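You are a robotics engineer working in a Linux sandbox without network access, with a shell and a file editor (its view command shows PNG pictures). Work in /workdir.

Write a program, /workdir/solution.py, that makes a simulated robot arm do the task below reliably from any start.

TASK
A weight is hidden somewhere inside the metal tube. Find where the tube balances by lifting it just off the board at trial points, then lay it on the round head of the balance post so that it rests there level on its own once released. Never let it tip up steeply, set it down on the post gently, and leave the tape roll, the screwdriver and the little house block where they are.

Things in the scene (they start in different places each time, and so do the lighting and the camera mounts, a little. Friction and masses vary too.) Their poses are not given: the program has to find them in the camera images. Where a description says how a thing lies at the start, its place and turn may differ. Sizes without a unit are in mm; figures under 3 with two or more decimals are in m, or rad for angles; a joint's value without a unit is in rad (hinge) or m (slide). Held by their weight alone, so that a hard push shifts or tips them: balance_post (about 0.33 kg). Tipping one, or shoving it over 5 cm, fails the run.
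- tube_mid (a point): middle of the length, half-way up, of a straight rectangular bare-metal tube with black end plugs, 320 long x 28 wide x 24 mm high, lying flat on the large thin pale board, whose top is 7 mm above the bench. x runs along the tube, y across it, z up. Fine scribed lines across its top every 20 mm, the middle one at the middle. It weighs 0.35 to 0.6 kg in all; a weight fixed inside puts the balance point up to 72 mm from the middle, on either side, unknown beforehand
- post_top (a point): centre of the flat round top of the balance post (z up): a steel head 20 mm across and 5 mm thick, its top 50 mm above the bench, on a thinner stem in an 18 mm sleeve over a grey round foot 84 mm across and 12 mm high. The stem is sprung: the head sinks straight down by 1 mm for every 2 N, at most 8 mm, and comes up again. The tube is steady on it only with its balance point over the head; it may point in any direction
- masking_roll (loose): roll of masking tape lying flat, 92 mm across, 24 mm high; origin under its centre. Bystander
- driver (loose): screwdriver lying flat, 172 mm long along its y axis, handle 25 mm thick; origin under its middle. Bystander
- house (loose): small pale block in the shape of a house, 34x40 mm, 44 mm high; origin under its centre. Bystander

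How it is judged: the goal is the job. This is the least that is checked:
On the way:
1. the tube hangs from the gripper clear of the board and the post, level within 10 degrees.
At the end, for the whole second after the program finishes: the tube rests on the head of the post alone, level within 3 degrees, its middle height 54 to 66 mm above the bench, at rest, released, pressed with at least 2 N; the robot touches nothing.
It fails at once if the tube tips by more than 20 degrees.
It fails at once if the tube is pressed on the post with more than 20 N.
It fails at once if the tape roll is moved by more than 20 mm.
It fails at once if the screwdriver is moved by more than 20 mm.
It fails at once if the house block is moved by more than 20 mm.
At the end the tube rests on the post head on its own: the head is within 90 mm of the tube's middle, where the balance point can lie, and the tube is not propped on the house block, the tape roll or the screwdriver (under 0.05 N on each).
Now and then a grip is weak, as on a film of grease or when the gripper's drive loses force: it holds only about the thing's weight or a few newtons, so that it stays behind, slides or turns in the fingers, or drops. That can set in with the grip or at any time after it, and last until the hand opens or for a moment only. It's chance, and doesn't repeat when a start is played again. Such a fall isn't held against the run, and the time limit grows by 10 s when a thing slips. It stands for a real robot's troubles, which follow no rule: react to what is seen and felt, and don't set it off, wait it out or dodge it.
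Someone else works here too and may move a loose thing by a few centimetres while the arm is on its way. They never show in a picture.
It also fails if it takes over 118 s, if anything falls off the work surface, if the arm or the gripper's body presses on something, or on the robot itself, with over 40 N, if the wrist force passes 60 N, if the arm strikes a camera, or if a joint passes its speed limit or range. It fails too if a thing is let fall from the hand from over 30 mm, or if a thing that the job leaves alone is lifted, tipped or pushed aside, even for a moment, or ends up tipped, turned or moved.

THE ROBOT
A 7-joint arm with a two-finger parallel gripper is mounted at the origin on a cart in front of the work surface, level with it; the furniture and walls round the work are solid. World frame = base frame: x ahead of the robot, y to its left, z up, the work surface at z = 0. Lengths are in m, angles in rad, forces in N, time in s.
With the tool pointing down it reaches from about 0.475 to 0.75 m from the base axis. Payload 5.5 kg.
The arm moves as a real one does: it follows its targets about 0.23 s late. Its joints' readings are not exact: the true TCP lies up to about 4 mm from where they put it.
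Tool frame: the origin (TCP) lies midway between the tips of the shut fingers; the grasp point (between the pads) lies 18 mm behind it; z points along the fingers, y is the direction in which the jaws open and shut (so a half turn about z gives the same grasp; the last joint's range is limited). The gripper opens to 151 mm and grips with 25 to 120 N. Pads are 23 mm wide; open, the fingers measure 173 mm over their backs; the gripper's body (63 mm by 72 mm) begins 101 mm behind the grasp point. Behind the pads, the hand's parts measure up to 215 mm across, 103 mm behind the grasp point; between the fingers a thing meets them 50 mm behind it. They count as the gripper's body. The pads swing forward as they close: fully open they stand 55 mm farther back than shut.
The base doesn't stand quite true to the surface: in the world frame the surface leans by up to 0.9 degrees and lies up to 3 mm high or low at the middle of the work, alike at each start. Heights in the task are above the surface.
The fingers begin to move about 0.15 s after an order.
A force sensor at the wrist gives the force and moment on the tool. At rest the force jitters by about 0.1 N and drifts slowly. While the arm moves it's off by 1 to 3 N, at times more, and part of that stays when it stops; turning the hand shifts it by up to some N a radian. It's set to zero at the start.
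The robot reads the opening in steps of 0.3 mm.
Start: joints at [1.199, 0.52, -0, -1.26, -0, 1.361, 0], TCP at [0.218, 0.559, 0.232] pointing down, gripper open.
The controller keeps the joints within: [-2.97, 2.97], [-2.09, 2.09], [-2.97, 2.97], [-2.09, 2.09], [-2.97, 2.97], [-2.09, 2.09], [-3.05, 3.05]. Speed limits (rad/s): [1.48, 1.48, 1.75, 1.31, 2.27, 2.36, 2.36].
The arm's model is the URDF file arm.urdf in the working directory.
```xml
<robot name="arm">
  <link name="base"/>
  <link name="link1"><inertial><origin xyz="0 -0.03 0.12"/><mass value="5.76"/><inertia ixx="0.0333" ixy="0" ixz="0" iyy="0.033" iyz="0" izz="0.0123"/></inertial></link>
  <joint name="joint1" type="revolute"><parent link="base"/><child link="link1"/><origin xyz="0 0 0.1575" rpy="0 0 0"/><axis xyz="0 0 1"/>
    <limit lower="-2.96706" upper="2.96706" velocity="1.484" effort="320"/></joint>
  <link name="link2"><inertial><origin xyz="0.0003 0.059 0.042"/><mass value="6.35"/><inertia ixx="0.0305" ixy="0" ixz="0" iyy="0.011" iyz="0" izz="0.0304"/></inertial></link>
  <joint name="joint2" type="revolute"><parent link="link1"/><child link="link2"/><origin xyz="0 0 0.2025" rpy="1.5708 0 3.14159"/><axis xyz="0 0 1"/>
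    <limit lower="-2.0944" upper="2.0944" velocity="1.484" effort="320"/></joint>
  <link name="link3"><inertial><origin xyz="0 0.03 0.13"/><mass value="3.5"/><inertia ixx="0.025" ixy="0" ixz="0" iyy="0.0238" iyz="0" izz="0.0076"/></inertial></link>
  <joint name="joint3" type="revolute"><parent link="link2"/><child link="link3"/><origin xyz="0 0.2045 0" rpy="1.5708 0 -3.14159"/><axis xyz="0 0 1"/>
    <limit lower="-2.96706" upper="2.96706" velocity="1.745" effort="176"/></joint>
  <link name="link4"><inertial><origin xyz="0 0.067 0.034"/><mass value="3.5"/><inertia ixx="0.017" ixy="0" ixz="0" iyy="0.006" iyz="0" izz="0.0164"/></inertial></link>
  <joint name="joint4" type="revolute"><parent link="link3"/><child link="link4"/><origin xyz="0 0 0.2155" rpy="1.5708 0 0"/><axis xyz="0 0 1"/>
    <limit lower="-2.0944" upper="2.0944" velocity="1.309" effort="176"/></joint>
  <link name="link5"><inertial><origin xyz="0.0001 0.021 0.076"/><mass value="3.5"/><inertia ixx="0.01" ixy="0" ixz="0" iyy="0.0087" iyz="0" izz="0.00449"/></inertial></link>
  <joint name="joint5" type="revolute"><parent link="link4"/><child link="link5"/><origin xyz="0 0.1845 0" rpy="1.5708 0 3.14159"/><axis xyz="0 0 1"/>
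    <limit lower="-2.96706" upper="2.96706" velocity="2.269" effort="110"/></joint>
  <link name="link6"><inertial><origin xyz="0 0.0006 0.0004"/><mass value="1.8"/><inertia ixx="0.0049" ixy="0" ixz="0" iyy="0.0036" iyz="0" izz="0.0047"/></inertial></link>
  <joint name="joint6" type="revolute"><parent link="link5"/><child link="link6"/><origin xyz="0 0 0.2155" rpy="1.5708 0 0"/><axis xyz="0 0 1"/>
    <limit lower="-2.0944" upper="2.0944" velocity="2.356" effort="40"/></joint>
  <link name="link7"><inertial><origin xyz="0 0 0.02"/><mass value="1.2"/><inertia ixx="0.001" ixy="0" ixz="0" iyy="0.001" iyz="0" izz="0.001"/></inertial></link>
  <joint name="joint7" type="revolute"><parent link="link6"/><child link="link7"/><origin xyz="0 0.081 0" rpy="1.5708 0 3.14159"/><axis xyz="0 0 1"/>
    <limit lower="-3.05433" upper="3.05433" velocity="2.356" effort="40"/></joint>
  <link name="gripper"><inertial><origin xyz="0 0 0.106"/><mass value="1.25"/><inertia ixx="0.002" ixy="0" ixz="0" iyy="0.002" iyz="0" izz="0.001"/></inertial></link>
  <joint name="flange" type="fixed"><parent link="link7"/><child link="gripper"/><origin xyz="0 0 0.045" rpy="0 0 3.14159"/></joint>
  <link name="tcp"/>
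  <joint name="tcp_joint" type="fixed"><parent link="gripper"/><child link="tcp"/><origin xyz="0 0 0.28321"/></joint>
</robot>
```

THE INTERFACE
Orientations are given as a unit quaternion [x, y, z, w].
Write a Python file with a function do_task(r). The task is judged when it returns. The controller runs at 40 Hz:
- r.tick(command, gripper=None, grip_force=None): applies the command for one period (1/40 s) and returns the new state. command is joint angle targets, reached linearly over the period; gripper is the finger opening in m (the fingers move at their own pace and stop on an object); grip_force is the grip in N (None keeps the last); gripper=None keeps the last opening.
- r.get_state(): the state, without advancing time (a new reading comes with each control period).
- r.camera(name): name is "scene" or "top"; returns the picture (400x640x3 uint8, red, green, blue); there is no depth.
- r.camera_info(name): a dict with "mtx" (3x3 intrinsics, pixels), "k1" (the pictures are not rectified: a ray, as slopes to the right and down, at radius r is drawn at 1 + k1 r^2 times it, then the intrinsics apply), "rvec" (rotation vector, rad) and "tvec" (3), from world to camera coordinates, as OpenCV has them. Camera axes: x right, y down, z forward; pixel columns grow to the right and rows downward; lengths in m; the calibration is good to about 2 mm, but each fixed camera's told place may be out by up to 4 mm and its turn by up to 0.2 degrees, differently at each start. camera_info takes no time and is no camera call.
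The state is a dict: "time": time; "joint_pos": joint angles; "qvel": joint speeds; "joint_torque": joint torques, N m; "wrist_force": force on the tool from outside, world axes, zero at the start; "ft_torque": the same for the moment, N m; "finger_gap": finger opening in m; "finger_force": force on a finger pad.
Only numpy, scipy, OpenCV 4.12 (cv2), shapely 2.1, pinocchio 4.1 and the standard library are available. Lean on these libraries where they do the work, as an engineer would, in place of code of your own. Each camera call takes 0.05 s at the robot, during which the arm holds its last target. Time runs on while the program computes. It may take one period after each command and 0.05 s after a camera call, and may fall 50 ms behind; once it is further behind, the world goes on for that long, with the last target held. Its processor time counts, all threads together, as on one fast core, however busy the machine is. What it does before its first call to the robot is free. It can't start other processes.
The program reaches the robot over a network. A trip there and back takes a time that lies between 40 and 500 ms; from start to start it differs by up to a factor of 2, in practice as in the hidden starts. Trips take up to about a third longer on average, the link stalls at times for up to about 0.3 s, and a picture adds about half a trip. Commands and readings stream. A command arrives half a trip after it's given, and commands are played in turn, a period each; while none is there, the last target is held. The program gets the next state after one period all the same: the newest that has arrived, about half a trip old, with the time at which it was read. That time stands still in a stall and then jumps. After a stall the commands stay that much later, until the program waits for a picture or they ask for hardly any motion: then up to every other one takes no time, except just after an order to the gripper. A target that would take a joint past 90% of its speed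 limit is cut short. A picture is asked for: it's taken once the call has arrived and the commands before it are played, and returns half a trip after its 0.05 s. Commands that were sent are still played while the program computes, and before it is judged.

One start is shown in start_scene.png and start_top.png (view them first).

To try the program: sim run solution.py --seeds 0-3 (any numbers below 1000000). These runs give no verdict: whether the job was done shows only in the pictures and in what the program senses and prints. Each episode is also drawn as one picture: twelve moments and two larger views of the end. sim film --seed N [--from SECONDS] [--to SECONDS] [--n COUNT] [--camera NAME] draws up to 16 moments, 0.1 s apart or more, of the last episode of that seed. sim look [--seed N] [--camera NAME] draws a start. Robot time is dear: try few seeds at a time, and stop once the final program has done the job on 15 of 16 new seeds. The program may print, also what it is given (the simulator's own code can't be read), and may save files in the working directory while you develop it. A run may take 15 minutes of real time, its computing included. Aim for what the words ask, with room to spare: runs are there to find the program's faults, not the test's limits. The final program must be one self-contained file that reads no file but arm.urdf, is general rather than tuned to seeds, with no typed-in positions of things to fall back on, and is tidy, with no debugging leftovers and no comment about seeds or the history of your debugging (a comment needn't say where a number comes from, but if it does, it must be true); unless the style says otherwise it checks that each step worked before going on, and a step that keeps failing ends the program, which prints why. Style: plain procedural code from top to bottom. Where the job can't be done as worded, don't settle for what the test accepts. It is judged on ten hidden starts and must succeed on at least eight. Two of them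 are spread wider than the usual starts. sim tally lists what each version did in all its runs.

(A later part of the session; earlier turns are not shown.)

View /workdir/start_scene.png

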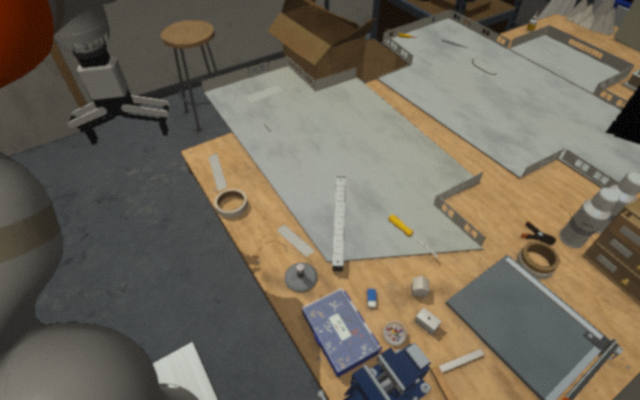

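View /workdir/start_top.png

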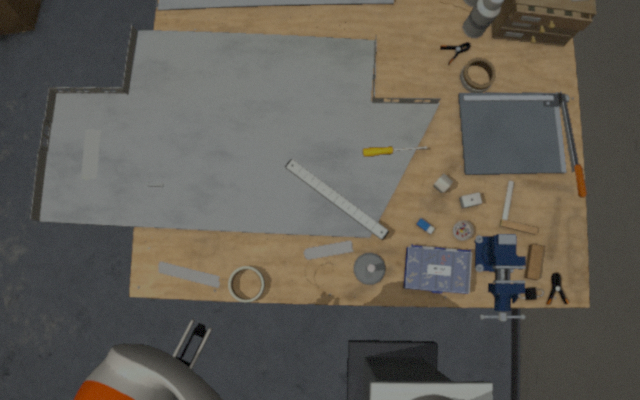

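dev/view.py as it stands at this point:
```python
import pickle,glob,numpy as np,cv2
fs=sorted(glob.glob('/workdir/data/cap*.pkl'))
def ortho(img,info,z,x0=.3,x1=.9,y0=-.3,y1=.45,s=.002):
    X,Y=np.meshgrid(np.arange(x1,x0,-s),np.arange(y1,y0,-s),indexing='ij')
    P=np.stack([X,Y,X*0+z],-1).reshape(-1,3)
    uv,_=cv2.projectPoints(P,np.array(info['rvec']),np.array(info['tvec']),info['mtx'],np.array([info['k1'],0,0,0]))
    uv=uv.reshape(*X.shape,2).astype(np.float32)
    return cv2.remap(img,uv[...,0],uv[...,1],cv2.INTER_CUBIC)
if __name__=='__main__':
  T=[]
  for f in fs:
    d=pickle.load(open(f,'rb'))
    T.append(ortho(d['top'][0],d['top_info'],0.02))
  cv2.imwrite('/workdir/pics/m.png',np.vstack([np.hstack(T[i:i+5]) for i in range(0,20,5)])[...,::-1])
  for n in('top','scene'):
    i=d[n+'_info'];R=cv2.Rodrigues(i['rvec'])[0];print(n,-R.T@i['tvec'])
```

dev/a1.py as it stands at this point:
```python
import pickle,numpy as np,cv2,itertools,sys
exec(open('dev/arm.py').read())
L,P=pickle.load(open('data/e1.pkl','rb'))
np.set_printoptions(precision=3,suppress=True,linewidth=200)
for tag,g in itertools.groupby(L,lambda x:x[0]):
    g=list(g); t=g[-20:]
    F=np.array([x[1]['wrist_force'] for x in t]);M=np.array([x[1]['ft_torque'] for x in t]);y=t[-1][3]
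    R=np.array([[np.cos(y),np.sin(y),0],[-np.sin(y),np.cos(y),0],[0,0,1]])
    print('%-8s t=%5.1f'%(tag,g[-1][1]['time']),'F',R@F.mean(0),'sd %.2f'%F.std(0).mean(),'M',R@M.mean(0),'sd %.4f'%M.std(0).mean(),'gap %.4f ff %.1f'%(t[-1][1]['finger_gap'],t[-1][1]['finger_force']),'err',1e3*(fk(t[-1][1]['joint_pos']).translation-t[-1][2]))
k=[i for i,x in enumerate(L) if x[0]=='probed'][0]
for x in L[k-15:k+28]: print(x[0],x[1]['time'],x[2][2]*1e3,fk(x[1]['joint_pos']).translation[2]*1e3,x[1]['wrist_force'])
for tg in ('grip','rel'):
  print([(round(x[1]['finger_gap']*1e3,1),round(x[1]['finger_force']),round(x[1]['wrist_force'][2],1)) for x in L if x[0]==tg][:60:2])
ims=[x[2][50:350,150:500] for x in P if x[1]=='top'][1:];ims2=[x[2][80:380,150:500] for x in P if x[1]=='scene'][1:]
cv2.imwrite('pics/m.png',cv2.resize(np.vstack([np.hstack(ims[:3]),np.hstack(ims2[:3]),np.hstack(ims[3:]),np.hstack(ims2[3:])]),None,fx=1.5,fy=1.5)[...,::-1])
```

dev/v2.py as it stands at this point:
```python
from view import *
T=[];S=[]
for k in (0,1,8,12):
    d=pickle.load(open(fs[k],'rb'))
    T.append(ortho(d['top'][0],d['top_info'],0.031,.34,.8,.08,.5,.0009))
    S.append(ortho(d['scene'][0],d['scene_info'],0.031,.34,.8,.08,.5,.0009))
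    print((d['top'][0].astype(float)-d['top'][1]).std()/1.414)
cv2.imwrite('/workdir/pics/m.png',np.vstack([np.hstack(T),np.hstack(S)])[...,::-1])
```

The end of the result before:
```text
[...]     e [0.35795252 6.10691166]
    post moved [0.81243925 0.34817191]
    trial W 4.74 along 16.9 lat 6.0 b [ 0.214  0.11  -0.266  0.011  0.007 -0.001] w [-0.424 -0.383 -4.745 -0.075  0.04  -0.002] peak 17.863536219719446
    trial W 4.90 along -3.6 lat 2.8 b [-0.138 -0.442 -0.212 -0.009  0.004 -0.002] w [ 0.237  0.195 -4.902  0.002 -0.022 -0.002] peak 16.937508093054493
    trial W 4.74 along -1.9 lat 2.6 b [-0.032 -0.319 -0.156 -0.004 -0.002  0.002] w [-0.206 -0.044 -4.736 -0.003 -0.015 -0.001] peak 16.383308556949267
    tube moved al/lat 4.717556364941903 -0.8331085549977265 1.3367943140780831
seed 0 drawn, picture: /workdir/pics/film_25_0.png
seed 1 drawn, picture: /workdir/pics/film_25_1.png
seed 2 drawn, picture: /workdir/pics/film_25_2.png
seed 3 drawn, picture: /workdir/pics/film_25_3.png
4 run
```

```bash
cd /workdir; cat > dev/a2.py <<'E'
import pickle,numpy as np,cv2,itertools,sys,glob
exec(open('dev/arm.py').read())
np.set_printoptions(precision=3,suppress=True,linewidth=220)
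def grav(q,g):
    MODEL.gravity.linear=np.array(g,float); return pin.computeGeneralizedGravity(MODEL,DATA,q).copy()
for f in sorted(glob.glob('data/e2_*')):
    L,P=pickle.load(open(f,'rb')); print(f)
    G_=[(t,list(g)) for t,g in itertools.groupby(L,lambda x:x[0])]
    for k,(tag,g) in enumerate([('first',L[:4])]+G_):
        if tag in('feel','first'):
            q=np.mean([x[1]['joint_pos'] for x in g],0); tau=np.array([x[1]['joint_torque'] for x in g])
            print(tag,'q1 %.2f'%q[0],'res',tau.mean(0)-grav(q,[0,0,-9.81]),'sd',tau.std(0)[:2],'dx',grav(q,[.0981,0,0])[:2],'dy',grav(q,[0,.0981,0])[:2],'gap %.4f ff %.0f'%(g[-1][1]['finger_gap'],g[-1][1]['finger_force']))
    for k,(tag,g) in enumerate(G_):
        if tag=='grip':
            S=sum([x[1] for x in G_[k:k+4]],[])
            print(' '.join('%.0f/%.0f/%.1f'%(x[1]['finger_gap']*1e3,x[1]['finger_force'],x[1]['wrist_force'][2]) for x in S[30::5]))
E
python3 dev/a2.py
```

```text
data/e2_1558.pkl
first q1 1.20 res [ 0.516  0.436  0.265  0.046  0.043 -0.034 -0.008] sd [0.017 0.02 ] dx [ 0.539 -0.158] dy [-0.21  -0.406] gap 0.1509 ff 0
feel q1 0.33 res [ 0.493  0.12   0.299 -0.155  0.03   0.004  0.001] sd [0.014 0.022] dx [ 0.159 -0.285] dy [-0.457 -0.099] gap 0.0519 ff 0
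feel q1 0.33 res [ 0.497  0.128  0.292 -0.152  0.036  0.004 -0.003] sd [0.023 0.02 ] dx [ 0.159 -0.285] dy [-0.457 -0.099] gap 0.0519 ff 0
feel q1 0.49 res [ 0.773  0.106  0.301 -0.075  0.034  0.004 -0.001] sd [0.031 0.049] dx [ 0.345 -0.174] dy [-0.652 -0.092] gap 0.0399 ff 0
feel q1 0.49 res [ 0.824 -2.497  0.314  1.243  0.034  0.073  0.001] sd [0.017 0.025] dx [ 0.344 -0.181] dy [-0.651 -0.095] gap 0.0237 ff 72
feel q1 0.48 res [ 0.776  0.118  0.316 -0.084  0.04   0.001 -0.003] sd [0.019 0.021] dx [ 0.331 -0.183] dy [-0.641 -0.094] gap 0.0399 ff 0
feel q1 0.48 res [ 0.326 -0.613 -0.121  0.399 -0.172 -0.093 -0.001] sd [0.021 0.022] dx [ 0.33  -0.189] dy [-0.639 -0.097] gap 0.0273 ff 11
feel q1 0.48 res [ 0.763  0.122  0.309 -0.093  0.045  0.003  0.002] sd [0.016 0.021] dx [ 0.331 -0.183] dy [-0.641 -0.094] gap 0.0399 ff 0
feel q1 0.48 res [ 0.795 -2.545  0.334  1.278  0.045  0.038  0.001] sd [0.019 0.021] dx [ 0.33  -0.189] dy [-0.639 -0.097] gap 0.0237 ff 72
32/1/1.8 29/1/1.9 27/23/8.7 25/52/12.9 24/70/15.2 24/70/14.9 24/70/14.9 24/70/11.8 24/71/-2.2 24/72/-4.1 24/72/-4.1 24/72/-4.2 24/72/-3.8 24/72/-4.2 24/72/-4.0 24/72/-4.2 24/72/-4.3 24/72/-4.3 24/72/-4.3 24/72/-4.3 24/72/-4.3 24/72/-4.2 24/72/-4.3 24/72/-4.2
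31/0/-0.1 29/0/-0.2 27/22/10.6 26/48/13.0 27/19/-0.7 27/11/1.1 27/11/1.0 27/11/-0.9 27/10/-0.8 27/10/-0.9 27/10/-0.7 27/9/-0.7 27/11/-1.0 27/11/-1.1 27/11/-1.3 27/11/-1.3 27/11/-1.2 27/11/-1.3 27/11/-1.2 27/11/-1.2 27/11/-1.3 27/11/-1.3 27/11/-1.2 27/11/-1.2
31/0/-0.0 29/0/0.1 27/18/5.2 25/51/18.1 24/70/18.5 24/70/18.5 24/70/18.5 24/70/15.5 24/71/1.0 24/72/-4.3 24/72/-3.9 24/72/-3.8 24/72/-4.1 24/72/-4.1 24/72/-4.3 24/72/-4.1 24/72/-4.1 24/72/-4.1 24/72/-4.1 24/72/-4.1 24/72/-4.1 24/72/-4.1 24/72/-4.1 24/72/-4.1
data/e2_1592.pkl
first q1 1.20 res [ 0.54   0.413  0.26   0.032  0.021 -0.029  0.018] sd [0.022 0.012] dx [ 0.539 -0.158] dy [-0.21  -0.406] gap 0.1509 ff 0
feel q1 0.34 res [ 0.484  0.133  0.301 -0.147  0.033  0.015 -0.002] sd [0.019 0.023] dx [ 0.162 -0.285] dy [-0.452 -0.102] gap 0.0519 ff 0
feel q1 0.34 res [ 0.486  0.143  0.289 -0.146  0.03   0.008 -0.009] sd [0.019 0.013] dx [ 0.162 -0.285] dy [-0.452 -0.102] gap 0.0519 ff 0
feel q1 0.49 res [ 0.74   0.154  0.264 -0.088  0.014 -0.004 -0.002] sd [0.209 0.156] dx [ 0.345 -0.176] dy [-0.648 -0.093] gap 0.0399 ff 0
feel q1 0.49 res [ 0.821 -3.058  0.352  1.579  0.066 -0.051  0.   ] sd [0.017 0.021] dx [ 0.345 -0.182] dy [-0.647 -0.097] gap 0.0237 ff 71
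feel q1 0.49 res [ 0.81   0.113  0.3   -0.082  0.042  0.006 -0.   ] sd [0.02  0.016] dx [ 0.358 -0.166] dy [-0.663 -0.09 ] gap 0.0399 ff 0
feel q1 0.49 res [ 0.835 -3.064  0.333  1.539  0.058  0.023  0.003] sd [0.02  0.019] dx [ 0.358 -0.172] dy [-0.662 -0.093] gap 0.0237 ff 71
feel q1 0.49 res [ 0.808  0.114  0.295 -0.077  0.045  0.008  0.003] sd [0.021 0.023] dx [ 0.358 -0.166] dy [-0.663 -0.09 ] gap 0.0399 ff 0
feel q1 0.49 res [ 0.836 -3.066  0.331  1.539  0.055  0.022  0.003] sd [0.023 0.017] dx [ 0.358 -0.172] dy [-0.662 -0.093] gap 0.0237 ff 71
33/0/0.3 30/0/0.3 28/10/4.2 26/36/10.0 25/65/17.2 24/70/17.8 24/70/17.8 24/70/16.9 24/70/9.1 24/71/-4.9 24/71/-5.5 24/71/-4.9 24/71/-4.8 24/71/-4.9 24/71/-5.1 24/71/-5.1 24/71/-4.9 24/71/-5.0 24/71/-5.1 24/71/-5.0 24/71/-5.0 24/71/-5.1 24/71/-5.0 24/71/-4.9
33/0/-0.2 30/0/-0.2 28/9/4.0 26/36/9.2 25/64/16.2 24/70/16.9 24/70/16.9 24/70/16.2 24/70/8.4 24/71/-5.5 24/71/-4.7 24/71/-4.4 24/71/-5.0 24/71/-5.0 24/71/-5.1 24/71/-5.2 24/71/-5.1 24/71/-5.2 24/71/-5.1 24/71/-5.2 24/71/-5.1 24/71/-5.1 24/71/-5.1 24/71/-5.2
33/0/-0.3 30/0/-0.3 28/9/3.0 26/36/8.3 25/64/15.5 24/70/16.2 24/70/16.3 24/70/15.5 24/70/8.1 24/71/-5.2 24/71/-4.8 24/71/-4.4 24/71/-5.0 24/71/-5.0 24/71/-4.8 24/71/-5.0 24/71/-5.0 24/71/-4.9 24/71/-4.9 24/71/-5.0 24/71/-4.8 24/71/-4.9 24/71/-4.8 24/71/-4.8
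data/e2_2075.pkl
first q1 1.20 res [ 0.529  0.437  0.265  0.056  0.04  -0.004  0.003] sd [0.019 0.024] dx [ 0.539 -0.158] dy [-0.21  -0.406] gap 0.1509 ff 0
feel q1 0.45 res [ 0.524  0.162  0.308 -0.133  0.031  0.011  0.004] sd [0.018 0.018] dx [ 0.212 -0.271] dy [-0.442 -0.129] gap 0.0519 ff 0
feel q1 0.45 res [ 0.514  0.166  0.303 -0.124  0.032  0.01   0.002] sd [0.019 0.019] dx [ 0.212 -0.271] dy [-0.442 -0.129] gap 0.0519 ff 0
feel q1 0.40 res [ 0.78   0.096  0.291 -0.097  0.038  0.009 -0.002] sd [0.021 0.019] dx [ 0.289 -0.179] dy [-0.684 -0.076] gap 0.0399 ff 0
feel q1 0.40 res [ 0.812 -3.541  0.35   1.796  0.078 -0.035  0.001] sd [0.021 0.026] dx [ 0.289 -0.185] dy [-0.683 -0.078] gap 0.0240 ff 72
feel q1 0.41 res [ 0.793  0.094  0.289 -0.093  0.045  0.007 -0.002] sd [0.021 0.019] dx [ 0.298 -0.173] dy [-0.693 -0.074] gap 0.0399 ff 0
feel q1 0.41 res [ 0.828 -3.534  0.331  1.761  0.062  0.014  0.003] sd [0.019 0.019] dx [ 0.298 -0.179] dy [-0.692 -0.077] gap 0.0240 ff 72
feel q1 0.41 res [ 0.794  0.096  0.296 -0.093  0.04   0.008  0.002] sd [0.017 0.024] dx [ 0.298 -0.173] dy [-0.693 -0.074] gap 0.0399 ff 0
feel q1 0.41 res [ 0.415 -0.772 -0.044  0.419 -0.117 -0.047  0.011] sd [0.016 0.028] dx [ 0.298 -0.179] dy [-0.692 -0.077] gap 0.0270 ff 15
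33/0/0.0 31/0/0.1 28/1/1.4 26/29/9.0 25/59/15.3 24/70/17.6 24/70/17.5 24/70/17.4 24/70/12.5 24/71/-4.2 24/72/-5.0 24/72/-4.5 24/72/-5.2 24/72/-5.3 24/72/-5.0 24/72/-5.0 24/72/-5.0 24/72/-5.1 24/72/-5.1 24/72/-5.0 24/72/-5.0 24/72/-5.0 24/72/-5.0 24/72/-5.0
33/0/0.2 31/0/0.2 28/0/1.1 26/29/8.1 25/59/14.5 24/70/16.6 24/70/16.6 24/70/16.4 24/70/11.5 24/71/-4.7 24/72/-5.3 24/72/-5.0 24/72/-5.5 24/72/-5.4 24/72/-5.4 24/72/-5.3 24/72/-5.3 24/72/-5.1 24/72/-5.2 24/72/-5.3 24/72/-5.3 24/72/-5.3 24/72/-5.2 24/72/-5.2
33/0/0.3 31/0/0.3 28/1/1.7 26/29/8.0 25/57/7.9 27/16/0.3 27/15/1.7 27/15/1.5 27/14/-1.0 27/14/-1.2 27/13/-1.1 27/13/-1.1 27/12/-0.8 27/14/-0.8 27/15/-1.0 27/15/-1.0 27/15/-1.1 27/15/-1.0 27/15/-1.0 27/15/-1.0 27/15/-1.0 27/15/-1.2 27/15/-1.2 27/15/-1.1
data/e2_3297.pkl
first q1 1.20 res [ 0.55   0.411  0.267  0.02   0.035 -0.038  0.004] sd [0.019 0.021] dx [ 0.539 -0.158] dy [-0.21  -0.406] gap 0.1509 ff 0
feel q1 0.66 res [ 0.594  0.222  0.325 -0.063  0.041  0.002 -0.004] sd [0.024 0.019] dx [ 0.342 -0.224] dy [-0.436 -0.175] gap 0.0519 ff 0
feel q1 0.66 res [ 0.6    0.213  0.324 -0.064  0.043 -0.006 -0.006] sd [0.017 0.02 ] dx [ 0.342 -0.224] dy [-0.436 -0.175] gap 0.0519 ff 0
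feel q1 0.41 res [ 0.738  0.096  0.318 -0.104  0.041  0.013  0.002] sd [0.016 0.034] dx [ 0.28  -0.196] dy [-0.647 -0.085] gap 0.0399 ff 0
feel q1 0.41 res [ 0.764 -2.817  0.237  1.303 -0.074  0.238  0.004] sd [0.016 0.022] dx [ 0.279 -0.202] dy [-0.645 -0.087] gap 0.0240 ff 72
feel q1 0.36 res [ 0.677  0.119  0.313 -0.13   0.034  0.012 -0.   ] sd [0.02 0.02] dx [ 0.23 -0.22] dy [-0.612 -0.082] gap 0.0399 ff 0
feel q1 0.36 res [ 0.574 -1.148  0.229  0.523  0.012  0.021  0.009] sd [0.019 0.026] dx [ 0.229 -0.226] dy [-0.609 -0.085] gap 0.0261 ff 27
feel q1 0.36 res [ 0.675  0.112  0.316 -0.127  0.04   0.009 -0.002] sd [0.019 0.025] dx [ 0.23 -0.22] dy [-0.612 -0.082] gap 0.0399 ff 0
feel q1 0.36 res [ 0.542 -1.478  0.18   0.728 -0.024  0.01   0.001] sd [0.018 0.036] dx [ 0.229 -0.226] dy [-0.609 -0.085] gap 0.0252 ff 43
32/0/-0.1 29/1/1.0 27/12/5.1 26/46/18.2 24/70/19.9 24/70/19.8 24/70/19.9 24/70/17.9 24/71/6.3 24/71/-3.5 24/72/-4.9 24/72/-4.5 24/72/-4.6 24/72/-4.7 24/72/-4.8 24/72/-4.8 24/72/-4.8 24/72/-4.8 24/72/-4.9 24/72/-4.8 24/72/-4.8 24/72/-4.9 24/72/-4.9 24/72/-4.8
32/0/0.1 30/0/-0.1 27/16/9.9 26/46/19.9 25/57/8.0 27/27/1.9 27/27/2.1 27/27/0.3 27/27/-2.1 27/26/-2.3 27/25/-2.3 27/24/-1.5 27/23/-1.6 26/27/-1.8 26/27/-2.2 26/27/-2.1 26/27/-2.1 26/27/-2.1 26/27/-2.2 26/27/-2.2 26/27/-2.2 26/27/-2.1 26/27/-2.2 26/27/-2.2
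32/0/-0.2 30/0/-0.2 28/11/6.7 26/41/14.6 24/70/21.9 24/70/21.6 24/70/21.6 24/69/20.0 24/70/10.1 24/72/-5.3 24/72/-5.0 24/70/-2.3 24/63/-2.2 25/44/-2.6 25/43/-2.7 25/43/-2.6 25/43/-2.6 25/43/-2.9 25/43/-2.7 25/43/-2.7 25/43/-2.8 25/43/-2.8 25/43/-2.7 25/43/-2.7
```

```bash
cd /workdir; cat > solution.py <<'E'
"""Find where a weighted tube balances and lay it on the balance post.

1. Find the tube and the post in the top camera.
2. Touch the post's head lightly with the pads. That gives its place in the arm's own
   coordinates, free of the errors of the camera and the joints.
3. Lift the tube just off the board, read the balance point from the wrist moment, and grip
   again there until two lifts agree.
4. Lower the balance point onto the head until the post carries the weight, let go, and check
   the result in the camera.
"""
from types import SimpleNamespace

import cv2
import numpy as np
import pinocchio as pin
from scipy.interpolate import CubicSpline
from scipy.optimize import least_squares

# The things (m, N).
TUBE_L, TUBE_W, TUBE_H = 0.320, 0.028, 0.024
MAX_BALANCE = 0.072
MIN_WEIGHT = 2.5
BOARD_H = 0.007
FOOT_R, FOOT_H = 0.042, 0.012
HEAD_R, POST_H = 0.010, 0.050
POST_SPRING = 2000.0

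# The arm.
MODEL = pin.buildModelFromUrdf("arm.urdf")
DATA = MODEL.createData()
TCP = MODEL.getFrameId("tcp")
DT = 0.025
SHOULDER_Z = 0.360
WRIST_TO_TCP = 0.409
SENSOR_TO_TCP = 0.283
WRIST_REACH = (0.423, 0.812)    # shoulder to wrist, inside the elbow's range
WIDE = 0.151                    # fully open, the fingertips stand 55 mm above the TCP

# The method.
SEARCH_MID = np.array([0.58, 0.15])     # middle of the square searched in front of the robot
SEARCH_HALF, SEARCH_STEP = 0.48, 0.003
TRAVEL_Z, TOUCH_Z, GRIP_Z = 0.070, 0.036, 0.013
GRIP_FORCE = 70.0
TRIAL_LIFT = 0.007
POST_CLEARANCE = 0.010
MAX_LEVER = 0.006               # a grip this near the balance point is good for the carry
MAX_ROUNDS = 14


class GiveUp(Exception):
    """A step keeps failing; the message says which."""


def unit(angle):
    return np.array([np.cos(angle), np.sin(angle)])


def normal(angle):
    return unit(angle + np.pi / 2)


def azimuth(xy):
    return np.arctan2(xy[1], xy[0])


def nearest_half_turn(yaw, reference):
    return yaw + np.pi * np.round((reference - yaw) / np.pi)


# ---------------------------------------------------------------- seeing

def take_view(arm, name):
    return arm.robot.camera(name).astype(np.float32), arm.robot.camera_info(name)


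def grid(mid, yaw, along, across):
    return mid + along[:, None, None] * unit(yaw) + across[None, :, None] * normal(yaw)


def sample(view, xy, z):
    """Colours of the picture at the world points xy (rows x columns x 2) at height z."""
    image, info = view
    rotation = cv2.Rodrigues(np.asarray(info["rvec"], float))[0]
    point = xy @ rotation[:, :2].T + z * rotation[:, 2] + np.ravel(info["tvec"])
    ray = point[..., :2] / point[..., 2:]
    ray *= 1 + info["k1"] * (ray ** 2).sum(-1, keepdims=True)
    mtx = np.asarray(info["mtx"])
    pixel = (ray @ mtx[:2, :2].T + mtx[:2, 2]).astype(np.float32)
    colours = cv2.remap(image, pixel, None, cv2.INTER_CUBIC, borderMode=cv2.BORDER_REPLICATE)
    return np.maximum(colours, 0) + 10


def brightness(view, xy, z):
    return np.log(sample(view, xy, z).mean(-1))


def warmth(view, xy, z):
    """Red over blue: high on the wood, low on grey things, in light and shade alike."""
    colours = sample(view, xy, z)
    return np.log(colours[..., 0] / colours[..., 2])


def peak_place(strength, ticks):
    """Where each row of strength peaks, between the ticks."""
    weight = np.maximum(strength - 0.6 * strength.max(-1, keepdims=True), 0) + 1e-9
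    return (weight * ticks).sum(-1) / weight.sum(-1)


def search_tube(view, z):
    """Best match (score, middle, yaw) of a bar of the tube's size with dark ends."""
    ticks = np.arange(-SEARCH_HALF, SEARCH_HALF + 1e-6, SEARCH_STEP)
    plan = brightness(view, grid(SEARCH_MID, 0, ticks, ticks), z)
    centre = (len(ticks) - 1) / 2
    end = round(TUBE_L / 2 / SEARCH_STEP)
    side = round(TUBE_W / 2 / SEARCH_STEP)
    best = (-np.inf, None, None)
    for degrees in np.arange(0, 180, 1.5):
        turn = cv2.getRotationMatrix2D((centre, centre), -degrees, 1)
        turned = cv2.warpAffine(plan, turn, plan.shape)
        left, right = (np.roll(turned, s * (side - 2), 1) - np.roll(turned, s * side, 1)
                       for s in (1, -1))
        lit = np.clip(np.minimum(left, right) / 0.08, 0, 1)
        shaded = np.clip(-np.maximum(left, right) / 0.08, 0, 0.6)
        score = cv2.blur(lit + shaded, (1, 2 * end - 3))
        strip = cv2.blur(turned, (2 * side - 3, 1))
        for s in (1, -1):
            plug = np.roll(strip, s * (end - 3), 0) - np.roll(strip, s * end, 0)
            score += 0.2 * np.clip(plug / 0.25, -1, 1)
        i, j = np.unravel_index(score.argmax(), score.shape)
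        if score[i, j] > best[0]:
            yaw = np.radians(degrees)
            best = (score[i, j], SEARCH_MID + ticks[i] * unit(yaw) + ticks[j] * normal(yaw), yaw)
    return best


def find_tube(view, z, yaw_near):
    """Middle, yaw and bare length of the tube, taking its top to be at height z; or None."""
    score, mid, yaw = search_tube(view, z)
    if score < 0.65:
        return None
    along = np.arange(-0.145, 0.146, 0.002)
    to_side = TUBE_W / 2 + np.arange(-0.007, 0.006, 0.0005)
    to_end = TUBE_L / 2 + np.arange(-0.020, 0.008, 0.0005)
    across = np.linspace(-0.010, 0.010, 11)
    for _ in range(3):
        sides, ends = [], []
        for s in (1, -1):
            rows = cv2.blur(brightness(view, grid(mid, yaw, along, s * to_side), z), (1, 9))
            sides.append(peak_place(np.abs(np.gradient(rows, axis=1)), to_side))
            row = brightness(view, grid(mid, yaw, s * to_end, across), z).mean(1)
            ends.append(peak_place(-np.gradient(row), to_end))
        shift, turn = least_squares(lambda p: p[0] + p[1] * along - (sides[0] - sides[1]) / 2,
                                    [0, 0], loss="soft_l1", f_scale=0.0005).x
        mid = mid + shift * normal(yaw) + (ends[0] - ends[1]) / 2 * unit(yaw)
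        yaw += turn
    return SimpleNamespace(mid=mid, yaw=nearest_half_turn(yaw, yaw_near), length=sum(ends))


def search_post(view, mid, half):
    """Best match (score, centre) of a grey disc of the foot's size with a bright head."""
    ticks = np.arange(-half, half + 1e-6, SEARCH_STEP)
    places = grid(mid, 0, ticks, ticks)
    warm = cv2.GaussianBlur(warmth(view, places, FOOT_H), (0, 0), 0.7)
    rays = unit(np.linspace(0, 2 * np.pi, 36, endpoint=False)).T

    def ring(radius):
        steps = np.round(radius / SEARCH_STEP * rays).astype(int)
        return np.array([np.roll(warm, -step, (0, 1)) for step in steps])

    foot = ring(FOOT_R - 0.014).mean(0)
    contrast = ring(FOOT_R + 0.006) - foot - 2 * np.abs(ring(FOOT_R - 0.006) - foot)
    head = brightness(view, places, POST_H)
    spot = cv2.GaussianBlur(head, (0, 0), 1.3) - cv2.GaussianBlur(head, (0, 0), 5)
    score = (np.clip(contrast / 0.3, -1, 1).mean(0)
             + 0.2 * np.clip(cv2.dilate(spot, np.ones((3, 3))) / 0.1, -1, 1))
    best = np.unravel_index(score.argmax(), score.shape)
    return score[best], places[best]


def find_post(view, mid=SEARCH_MID, half=SEARCH_HALF):
    """Centre of the post's foot within the given square, or None."""
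    score, centre = search_post(view, mid, half)
    if score < 0.6:
        return None
    rays = unit(np.linspace(0, 2 * np.pi, 72, endpoint=False)).T
    radii = FOOT_R + np.arange(-0.008, 0.008, 0.0005)
    for _ in range(3):
        rows = warmth(view, centre + rays[:, None] * radii[None, :, None], FOOT_H)
        rim = peak_place(np.gradient(rows, axis=1), radii)
        centre = centre + least_squares(lambda p: rays @ p[:2] + p[2] - rim, [0, 0, FOOT_R],
                                        loss="soft_l1", f_scale=0.0005).x[:2]
    return centre


def plug_mark(view, tube):
    """Place and brightness of the dark end plug that faces the camera."""
    _, info = view
    eye = -cv2.Rodrigues(np.asarray(info["rvec"], float))[0].T @ np.ravel(info["tvec"])
    facing = np.sign((eye[:2] - tube.mid) @ unit(tube.yaw))
    ticks = np.arange(-0.030, 0.031, 0.001)
    places = grid(tube.mid + facing * TUBE_L / 2 * unit(tube.yaw), 0, ticks, ticks)
    patch = cv2.GaussianBlur(brightness(view, places, BOARD_H + TUBE_H / 2), (0, 0), 4)
    darkest = np.unravel_index(patch.argmin(), patch.shape)
    return places[darkest], patch[darkest]


def tube_unmoved(view_before, view_now, tube):
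    place_before, level_before = plug_mark(view_before, tube)
    place_now, level_now = plug_mark(view_now, tube)
    return np.linalg.norm(place_now - place_before) < 0.007 and level_now < level_before + 0.4


def post_unmoved(view_before, view_now, post):
    before, now = (find_post(view, post, 0.12) for view in (view_before, view_now))
    return before is not None and now is not None and np.linalg.norm(now - before) < 0.006


# ---------------------------------------------------------------- moving and feeling

def tool_pose(q):
    pin.framesForwardKinematics(MODEL, DATA, np.asarray(q))
    return DATA.oMf[TCP].copy()


def solve_ik(pos, yaw, q):
    """Joints for the tool pointing down at pos; it leans only where the elbow's range ends."""
    rise = pos[2] + WRIST_TO_TCP - SHOULDER_Z
    radius = np.hypot(pos[0], pos[1])
    excess = radius - np.clip(radius, *np.sqrt(np.square(WRIST_REACH) - rise ** 2))
    lean = pin.exp3(-excess / WRIST_TO_TCP * np.append(normal(azimuth(pos)), 0))
    goal = pin.SE3(lean @ pin.rpy.rpyToMatrix(np.pi, 0, yaw), np.array(pos, float))
    free = [0, 1, 3, 4, 5, 6]
    q = q.copy()
    for _ in range(40):
        error = pin.log6(tool_pose(q).actInv(goal)).vector
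        if np.abs(error).max() < 1e-6 and np.all(np.abs(q) < MODEL.upperPositionLimit - 0.01):
            return q
        jacobian = pin.computeFrameJacobian(MODEL, DATA, q, TCP)[:, free]
        q[free] += np.linalg.lstsq(jacobian, error, rcond=None)[0]
    raise GiveUp(f"the arm cannot reach {np.round(pos, 3)}")


def tick(arm, gap=None, force=None):
    arm.state = arm.robot.tick(arm.q, gripper=gap, grip_force=force)
    arm.least_grip = min(arm.least_grip, arm.state["finger_force"])


def wait_for(arm, done, timeout):
    """Hold still until done(state); False if that takes longer than timeout."""
    deadline = arm.state["time"] + timeout
    while not done(arm.state):
        if arm.state["time"] > deadline:
            return False
        tick(arm)
    return True


def settle(arm):
    """Wait until the readings show the arm at rest on its target."""
    earliest = arm.state["time"] + 0.5
    if not wait_for(arm, lambda s: s["time"] > earliest and np.abs(s["qvel"]).max() < 0.005
                    and np.abs(s["joint_pos"] - arm.q).max() < 0.006, 4.0):
        raise GiveUp("the arm does not come to rest on its target")


def feel(arm, samples=32):
    """Mean force, moment and joint torques over a number of fresh readings."""
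    readings = {}
    while len(readings) < samples:
        tick(arm)
        readings[arm.state["time"]] = arm.state
    force, moment, torque = (np.mean([s[key] for s in readings.values()], axis=0)
                             for key in ("wrist_force", "ft_torque", "joint_torque"))
    return SimpleNamespace(force=force, moment=moment, torque=torque, q=arm.q.copy())


def move(arm, xy, z, yaw, speed=0.3):
    """Send a smooth straight move, well inside the joints' speed limits."""
    pos = np.append(xy, z)
    shares = np.linspace(0, 1, 21)
    knots = [arm.q]
    for share in shares[1:]:
        knots.append(solve_ik(arm.pos + share * (pos - arm.pos),
                              arm.yaw + share * (yaw - arm.yaw), knots[-1]))
    path = CubicSpline(shares, knots)
    duration = max(0.6 + np.linalg.norm(pos - arm.pos) / speed,
                   3.0 * (np.abs(path(shares, 1)) / MODEL.velocityLimit).max())
    for t in np.linspace(0, 1, int(duration / DT) + 1)[1:]:
        arm.q = path(t ** 3 * (10 - 15 * t + 6 * t ** 2))
        tick(arm)
    arm.pos, arm.yaw = pos, yaw


def move_z(arm, z):
    move(arm, arm.pos[:2], z, arm.yaw, speed=0.15)


def lower_until(arm, z_end, force_stop, lead):
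    """Creep down until the upward force passes force_stop; False if z_end comes first.

    The target is never more than lead below the last height read, which bounds the contact
    force however late the readings come.
    """
    while True:
        z_read = tool_pose(arm.state["joint_pos"]).translation[2]
        touched = arm.state["wrist_force"][2] > force_stop
        arm.pos[2] = z_read if touched else max(arm.pos[2] - 2.5 * lead * DT, z_read - lead, z_end)
        arm.q = solve_ik(arm.pos, arm.yaw, arm.q)
        tick(arm)
        if touched or z_read < z_end + 0.0005:
            return touched


def set_gap(arm, gap):
    tick(arm, gap)
    if not wait_for(arm, lambda s: abs(s["finger_gap"] - gap) < 0.003, 3.0):
        raise GiveUp(f"the fingers do not reach an opening of {gap * 1000:.0f} mm")


def grip_is_firm(arm):
    """True if the fingers have held the tube at full force ever since they closed."""
    return arm.least_grip > 0.8 * GRIP_FORCE and abs(arm.state["finger_gap"] - TUBE_W) < 0.008


def grip(arm):
    set_gap(arm, TUBE_W + 0.012)
    for gap in np.arange(TUBE_W + 0.012, TUBE_W - 0.013, -0.025 * DT):
        tick(arm, gap, GRIP_FORCE)
    wait_for(arm, lambda s: s["finger_force"] > 0.9 * GRIP_FORCE, 1.0)
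    arm.least_grip = arm.state["finger_force"]
    return grip_is_firm(arm)


def let_go(arm, speed=0.04):
    for gap in np.arange(arm.state["finger_gap"] - 0.002, TUBE_W + 0.006, speed * DT):
        tick(arm, gap)
    set_gap(arm, WIDE)


def set_down(arm, empty):
    """Lower the tube until the board carries it, and let go."""
    lower_until(arm, GRIP_Z, empty.force[2] + 1.0, lead=0.001)
    let_go(arm)


def gravity_lean(readings):
    """Horizontal part of gravity's direction, from what joint 1 holds at different azimuths."""
    upright = MODEL.gravity.linear.copy()
    rows = np.zeros((len(readings), 2))
    for axis in (0, 1):
        MODEL.gravity.linear = -upright[2] * np.eye(3)[axis]
        rows[:, axis] = [pin.computeGeneralizedGravity(MODEL, DATA, x.q)[0] for x in readings]
    MODEL.gravity.linear = upright
    return np.linalg.lstsq(rows, [x.torque[0] for x in readings], rcond=0.1)[0]


# ---------------------------------------------------------------- the steps

def go_home(arm):
    """Take the open hand back to its start, where it hides nothing from the cameras."""
    if arm.pos[2] < TRAVEL_Z:
        move_z(arm, TRAVEL_Z)
    move(arm, arm.home[:2], arm.home[2], arm.home_yaw)
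    settle(arm)


def look_for_tube(arm, yaw_near):
    for _ in range(3):
        tube = find_tube(take_view(arm, "top"), BOARD_H + TUBE_H, yaw_near)
        if tube is not None:
            return tube
    raise GiveUp("the tube is not to be seen")


def look_for_post(arm):
    for _ in range(3):
        post = find_post(take_view(arm, "top"))
        if post is not None:
            return post
    raise GiveUp("the post is not to be seen")


def touch_head(arm):
    """Close slowly until a pad meets the head; its offset along the jaws, or None."""
    start = 2 * HEAD_R + 0.030
    set_gap(arm, start)
    settle(arm)
    rest = feel(arm, 12)
    for gap in np.arange(start, 2 * HEAD_R - 0.008, -0.006 * DT):
        tick(arm, gap)
        push = (arm.state["ft_torque"] - rest.moment)[:2] @ unit(arm.yaw) / SENSOR_TO_TCP
        if abs(push) > 0.25 or arm.state["finger_force"] > 1.0:
            break
    else:
        return None
    narrowest = arm.state["finger_gap"]
    for _ in range(80):
        tick(arm, start + 0.010)
        narrowest = min(narrowest, arm.state["finger_gap"])
        if arm.state["finger_gap"] > start:
            break
    return np.sign(push) * max(narrowest / 2 - HEAD_R, 0) * normal(arm.yaw)


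def touch_post(arm, seen):
    """Centre of the head in the arm's coordinates, from two touches at right angles; or None."""
    centre = seen
    move(arm, centre, TRAVEL_Z, azimuth(seen) + np.pi / 4)
    for yaw in azimuth(seen) + np.array([np.pi / 4, -np.pi / 4]):
        move(arm, centre, TOUCH_Z, yaw)
        settle(arm)
        offset = touch_head(arm)
        if offset is None:
            centre = None
            break
        centre = centre + offset
    set_gap(arm, WIDE)
    move_z(arm, TRAVEL_Z)
    return centre


def reach(arm, xy, yaw):
    """Bring the open hand to gripping height at xy; returns the empty hand's reading."""
    if arm.pos[2] >= TRAVEL_Z:
        move(arm, xy, TRAVEL_Z, yaw)
    move(arm, xy, GRIP_Z, yaw, speed=0.15)
    settle(arm)
    return feel(arm)


def trial_lift(arm, empty, lean):
    """Grip and lift the tube just off the board, and keep it there.

    Returns its weight and how far along the tube the balance point lies from the grip, or None
    if the grip did not hold.
    """
    if not grip(arm):
        return None
    move_z(arm, GRIP_Z + TRIAL_LIFT)
    settle(arm)
    loaded = feel(arm)
    weight = empty.force[2] - loaded.force[2]
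    if not grip_is_firm(arm) or weight < MIN_WEIGHT:
        return None
    moment = loaded.moment - empty.moment
    from_sensor = np.array([moment[1], -moment[0]]) / weight + SENSOR_TO_TCP * lean
    from_grip = from_sensor - SENSOR_TO_TCP * tool_pose(arm.q).rotation[:2, 2]
    return weight, from_grip @ unit(arm.yaw)


def take_back(arm, xy, yaw, empty):
    """Return the raised tube, if it is still in the hand, to its place on the board."""
    if arm.state["finger_gap"] < TUBE_W - 0.010:
        let_go(arm)
        return
    move(arm, xy, arm.pos[2], yaw, speed=0.15)
    move_z(arm, GRIP_Z + 0.025)
    settle(arm)
    set_down(arm, empty)


def fetch_fallen(arm, tube, balance, post, place):
    """Bring a fallen tube back to its place on the board, gripping it clear of the post."""
    at = balance
    post_at = (post - tube.mid) @ unit(tube.yaw)
    room = FOOT_R + 0.016
    if abs((post - tube.mid) @ normal(tube.yaw)) < WIDE / 2 + FOOT_R and abs(at - post_at) < room:
        at = post_at + np.copysign(room, at - post_at)
    empty = reach(arm, tube.mid + at * unit(tube.yaw), tube.yaw)
    if not grip(arm):
        let_go(arm)
        return
    move_z(arm, GRIP_Z + POST_H + POST_CLEARANCE)
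    settle(arm)
    take_back(arm, place.mid + at * unit(place.yaw), place.yaw, empty)


def rest_on_post(arm, z_touch, weight):
    """Lower the tube until the post carries its weight; False if it meets no post."""
    hanging = feel(arm, 8).force[2]
    if not lower_until(arm, z_touch - 0.010, hanging + 2.5, lead=0.002):
        return False
    carried = 2.5
    for _ in range(6):
        if grip_is_firm(arm):
            move_z(arm, arm.pos[2] - (weight + 1.0 - carried) / POST_SPRING)
        settle(arm)
        carried = feel(arm, 8).force[2] - hanging
        if carried > weight - 0.5 or not grip_is_firm(arm):
            return True
    return False


def lay_on_post(arm, post, weight, lever, lean, empty):
    """Carry the hanging tube to the post and leave it there; False if that went wrong."""
    pick, pick_yaw = arm.pos[:2].copy(), arm.yaw
    # Pointing roughly at the robot, the tube stays over the clear front edge and the board.
    outward = nearest_half_turn(azimuth(post), pick_yaw)
    yaw = np.clip(pick_yaw, outward - 0.35, outward + 0.35)
    over = post - lever * unit(yaw)
    beside = over + np.copysign(0.035, (pick - over) @ normal(yaw)) * normal(yaw)
    z_touch = GRIP_Z + POST_H - BOARD_H + lean @ (over - pick)
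    z_carry = z_touch + POST_CLEARANCE
    for xy, heading in ((pick, pick_yaw), (beside, yaw), (over, yaw)):
        if grip_is_firm(arm):
            move(arm, xy, z_carry, heading, speed=0.15)
    settle(arm)
    if grip_is_firm(arm) and rest_on_post(arm, z_touch, weight):
        let_go(arm, speed=0.012)
        move_z(arm, z_carry + 0.040)
        return True
    move_z(arm, z_carry + POST_CLEARANCE)
    take_back(arm, pick, pick_yaw, empty)
    return False


def rests_on_post(arm, post, tube):
    """Seen from above, a tube that has tipped or fallen off looks shorter than a level one."""
    view = take_view(arm, "top")
    now = find_tube(view, POST_H + TUBE_H - 0.002, tube.yaw)
    return (now is not None and abs(now.length - tube.length) < 0.005
            and abs((post - now.mid) @ normal(now.yaw)) < HEAD_R
            and abs((post - now.mid) @ unit(now.yaw)) < MAX_BALANCE + HEAD_R)


def balance_tube(arm):
    at_home = feel(arm, 16)
    tube = place = look_for_tube(arm, 0.0)
    post_seen = look_for_post(arm)
    scene = take_view(arm, "scene")
    post = None                 # the head's centre in the arm's coordinates
    balance = 0.0               # best guess of the balance point, from the tube's middle
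    last_weight = None
    look_again = False
    false_alarm = False         # the arm spoils the scene camera's view of things that are in place

    for _ in range(MAX_ROUNDS):
        if look_again:
            go_home(arm)
            before, tube = tube, look_for_tube(arm, tube.yaw)
            if post is not None and np.linalg.norm(tube.mid - place.mid) > 0.07:
                print("fetching the fallen tube")
                fetch_fallen(arm, tube, balance, post_seen, place)
                continue
            post_now = look_for_post(arm)
            if np.linalg.norm(post_now - post_seen) > 0.004:
                post, post_seen = None, post_now
            false_alarm = post is not None and np.linalg.norm(tube.mid - before.mid) < 0.004
            scene = take_view(arm, "scene")
            look_again = False

        if post is None:
            post = touch_post(arm, post_seen)
            if post is None:
                print("the fingers did not meet the post's head")
                look_again = True
                continue
            print(f"post touched {np.round((post - post_seen) * 1000, 1)} mm from where it was seen")

        empty = reach(arm, tube.mid + post - post_seen + balance * unit(tube.yaw), tube.yaw)
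        now = take_view(arm, "scene")
        if not (false_alarm or tube_unmoved(scene, now, tube) and post_unmoved(scene, now, post_seen)):
            print("something has moved: looking again")
            look_again = True
            continue

        lean = gravity_lean([at_home, empty])
        trial = trial_lift(arm, empty, lean)
        if trial is None:
            print("the grip did not hold: gripping again")
            set_down(arm, empty)
            continue
        weight, lever = trial
        balance = np.clip(balance + lever, -MAX_BALANCE - 0.010, MAX_BALANCE + 0.010)
        print(f"trial lift: {weight:.1f} N, balance point {lever * 1000:+.1f} mm from the grip, "
              f"{balance * 1000:+.1f} mm from the middle")
        agrees = last_weight is not None and abs(weight - last_weight) < 1.0
        last_weight = weight
        if not (agrees and abs(lever) < MAX_LEVER):
            set_down(arm, empty)
            continue

        if lay_on_post(arm, post, weight, lever, lean, empty):
            go_home(arm)
            if rests_on_post(arm, post_seen, tube):
                return
        print("the tube is not resting on the post: looking again")
        look_again = True
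    raise GiveUp(f"the tube is not on the post after {MAX_ROUNDS} rounds")


def do_task(r):
    cv2.setNumThreads(1)
    state = r.get_state()
    q = np.array(state["joint_pos"])
    pose = tool_pose(q)
    yaw = azimuth(pose.rotation[:, 0])
    arm = SimpleNamespace(robot=r, state=state, q=q, pos=pose.translation.copy(), yaw=yaw,
                          home=pose.translation.copy(), home_yaw=yaw, least_grip=0.0)
    try:
        balance_tube(arm)
        print("done: the tube rests level on the post")
    except GiveUp as reason:
        print(f"gave up: {reason}")
E
cat > dev/t2.py <<'E'
import sys; sys.path[:0]=['.','dev']
from view import fs
from solution import *
import pickle,time
np.set_printoptions(precision=1,suppress=True)
for f in fs:
    d=pickle.load(open(f,'rb'))
    v=[(i.astype(np.float32),d['top_info']) for i in d['top']]; vs=[(i.astype(np.float32),d['scene_info']) for i in d['scene']]
    t=find_tube(v[0],.031,0); p=find_post(v[0])
    print('%.2f'%search_tube(v[0],.031)[0],t.mid*1e3,'%.1f %.1f'%(np.degrees(t.yaw),t.length*1e3),'%.2f'%search_post(v[0],SEARCH_MID,SEARCH_HALF)[0],p*1e3,'sc %.2f'%search_post(vs[0],p,.12)[0],post_unmoved(*vs,p),tube_unmoved(*vs,t),plug_mark(vs[0],t)[1])
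L,P=pickle.load(open('data/e1.pkl','rb'))
V=lambda k:(P[k][2].astype(np.float32),P[k][3])
t=find_tube(V(0),.031,0);p=find_post(V(0))
for k in (3,5,7): print(plug_mark(V(1),t),plug_mark(V(k),t),(find_post(V(k),p,.12)-find_post(V(1),p,.12))*1e3)
E
python3 dev/t2.py
```

```text
1.17 [634.2 271.6] 47.0 310.5 1.19 [434.8 207.2] sc 1.20 True True 3.4122524
1.33 [610.8 301.9] 43.6 311.1 1.20 [394.  178.9] sc 1.20 True True 3.2965624
1.39 [604.1 322.9] 50.8 310.8 1.10 [452.2 198. ] sc 1.15 True True 4.174992
1.40 [637.  272.4] 47.5 311.0 1.05 [439.3 240.3] sc 1.10 True True 3.2904334
1.40 [635.1 320.1] 42.0 311.9 1.10 [423.9 312. ] sc 1.15 True True 3.4145892
1.12 [607.9 316.3] 53.8 310.7 1.20 [399.1 204.5] sc 1.20 True True 4.199504
1.40 [630.3 285.2] 52.1 310.6 1.20 [418.4 182.8] sc 1.20 True True 3.4349775
1.39 [612.  259.4] 53.1 311.2 1.20 [423.  207.7] sc 1.20 True True 3.3079607
1.40 [598.  300.9] 44.8 311.2 0.99 [436.6 237.9] sc 1.11 True True 3.415811
1.39 [627.  282.1] 60.1 309.9 1.20 [414.6 255.3] sc 1.20 True True 4.0414357
1.40 [637.5 282.1] 46.9 310.7 0.99 [429.  294.7] sc 1.10 True True 3.4110546
1.40 [609.2 258.4] 56.8 312.1 1.15 [421.3 330.7] sc 1.16 True True 4.076786
1.39 [610.8 321. ] 52.5 312.0 1.20 [450.5 155.6] sc 1.20 True True 3.3152065
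1.39 [605.1 315.8] 42.6 311.6 1.20 [445.  159.7] sc 1.20 True True 3.434689
1.39 [629.6 296.1] 41.5 310.6 1.19 [398.9 219.2] sc 1.20 True True 3.4541523
1.39 [612.9 333.7] 52.6 310.2 1.20 [413.  255.6] sc 1.20 True True 4.0505195
1.39 [611.1 283.1] 60.6 311.2 1.20 [416.2 236.5] sc 1.20 True True 4.121119
1.40 [637.8 279.6] 58.0 311.5 1.09 [442.8 202.9] sc 1.11 True True 4.071539
1.39 [636.6 317.9] 46.8 311.0 1.11 [444.4 343.9] sc 1.14 True True 3.9497569
1.39 [612.5 304.5] 54.9 311.5 1.20 [431.2 175.7] sc 1.20 True True 3.376333
(array([0.5, 0.1]), np.float32(4.087508)) (array([0.5, 0.1]), np.float32(4.090786)) [ 0.1 -0. ]
(array([0.5, 0.1]), np.float32(4.087508)) (array([0.5, 0.1]), np.float32(4.0270596)) [0.1 0.1]
(array([0.5, 0.1]), np.float32(4.087508)) (array([0.5, 0.1]), np.float32(4.0465007)) [ 0.1 -0.1]
```

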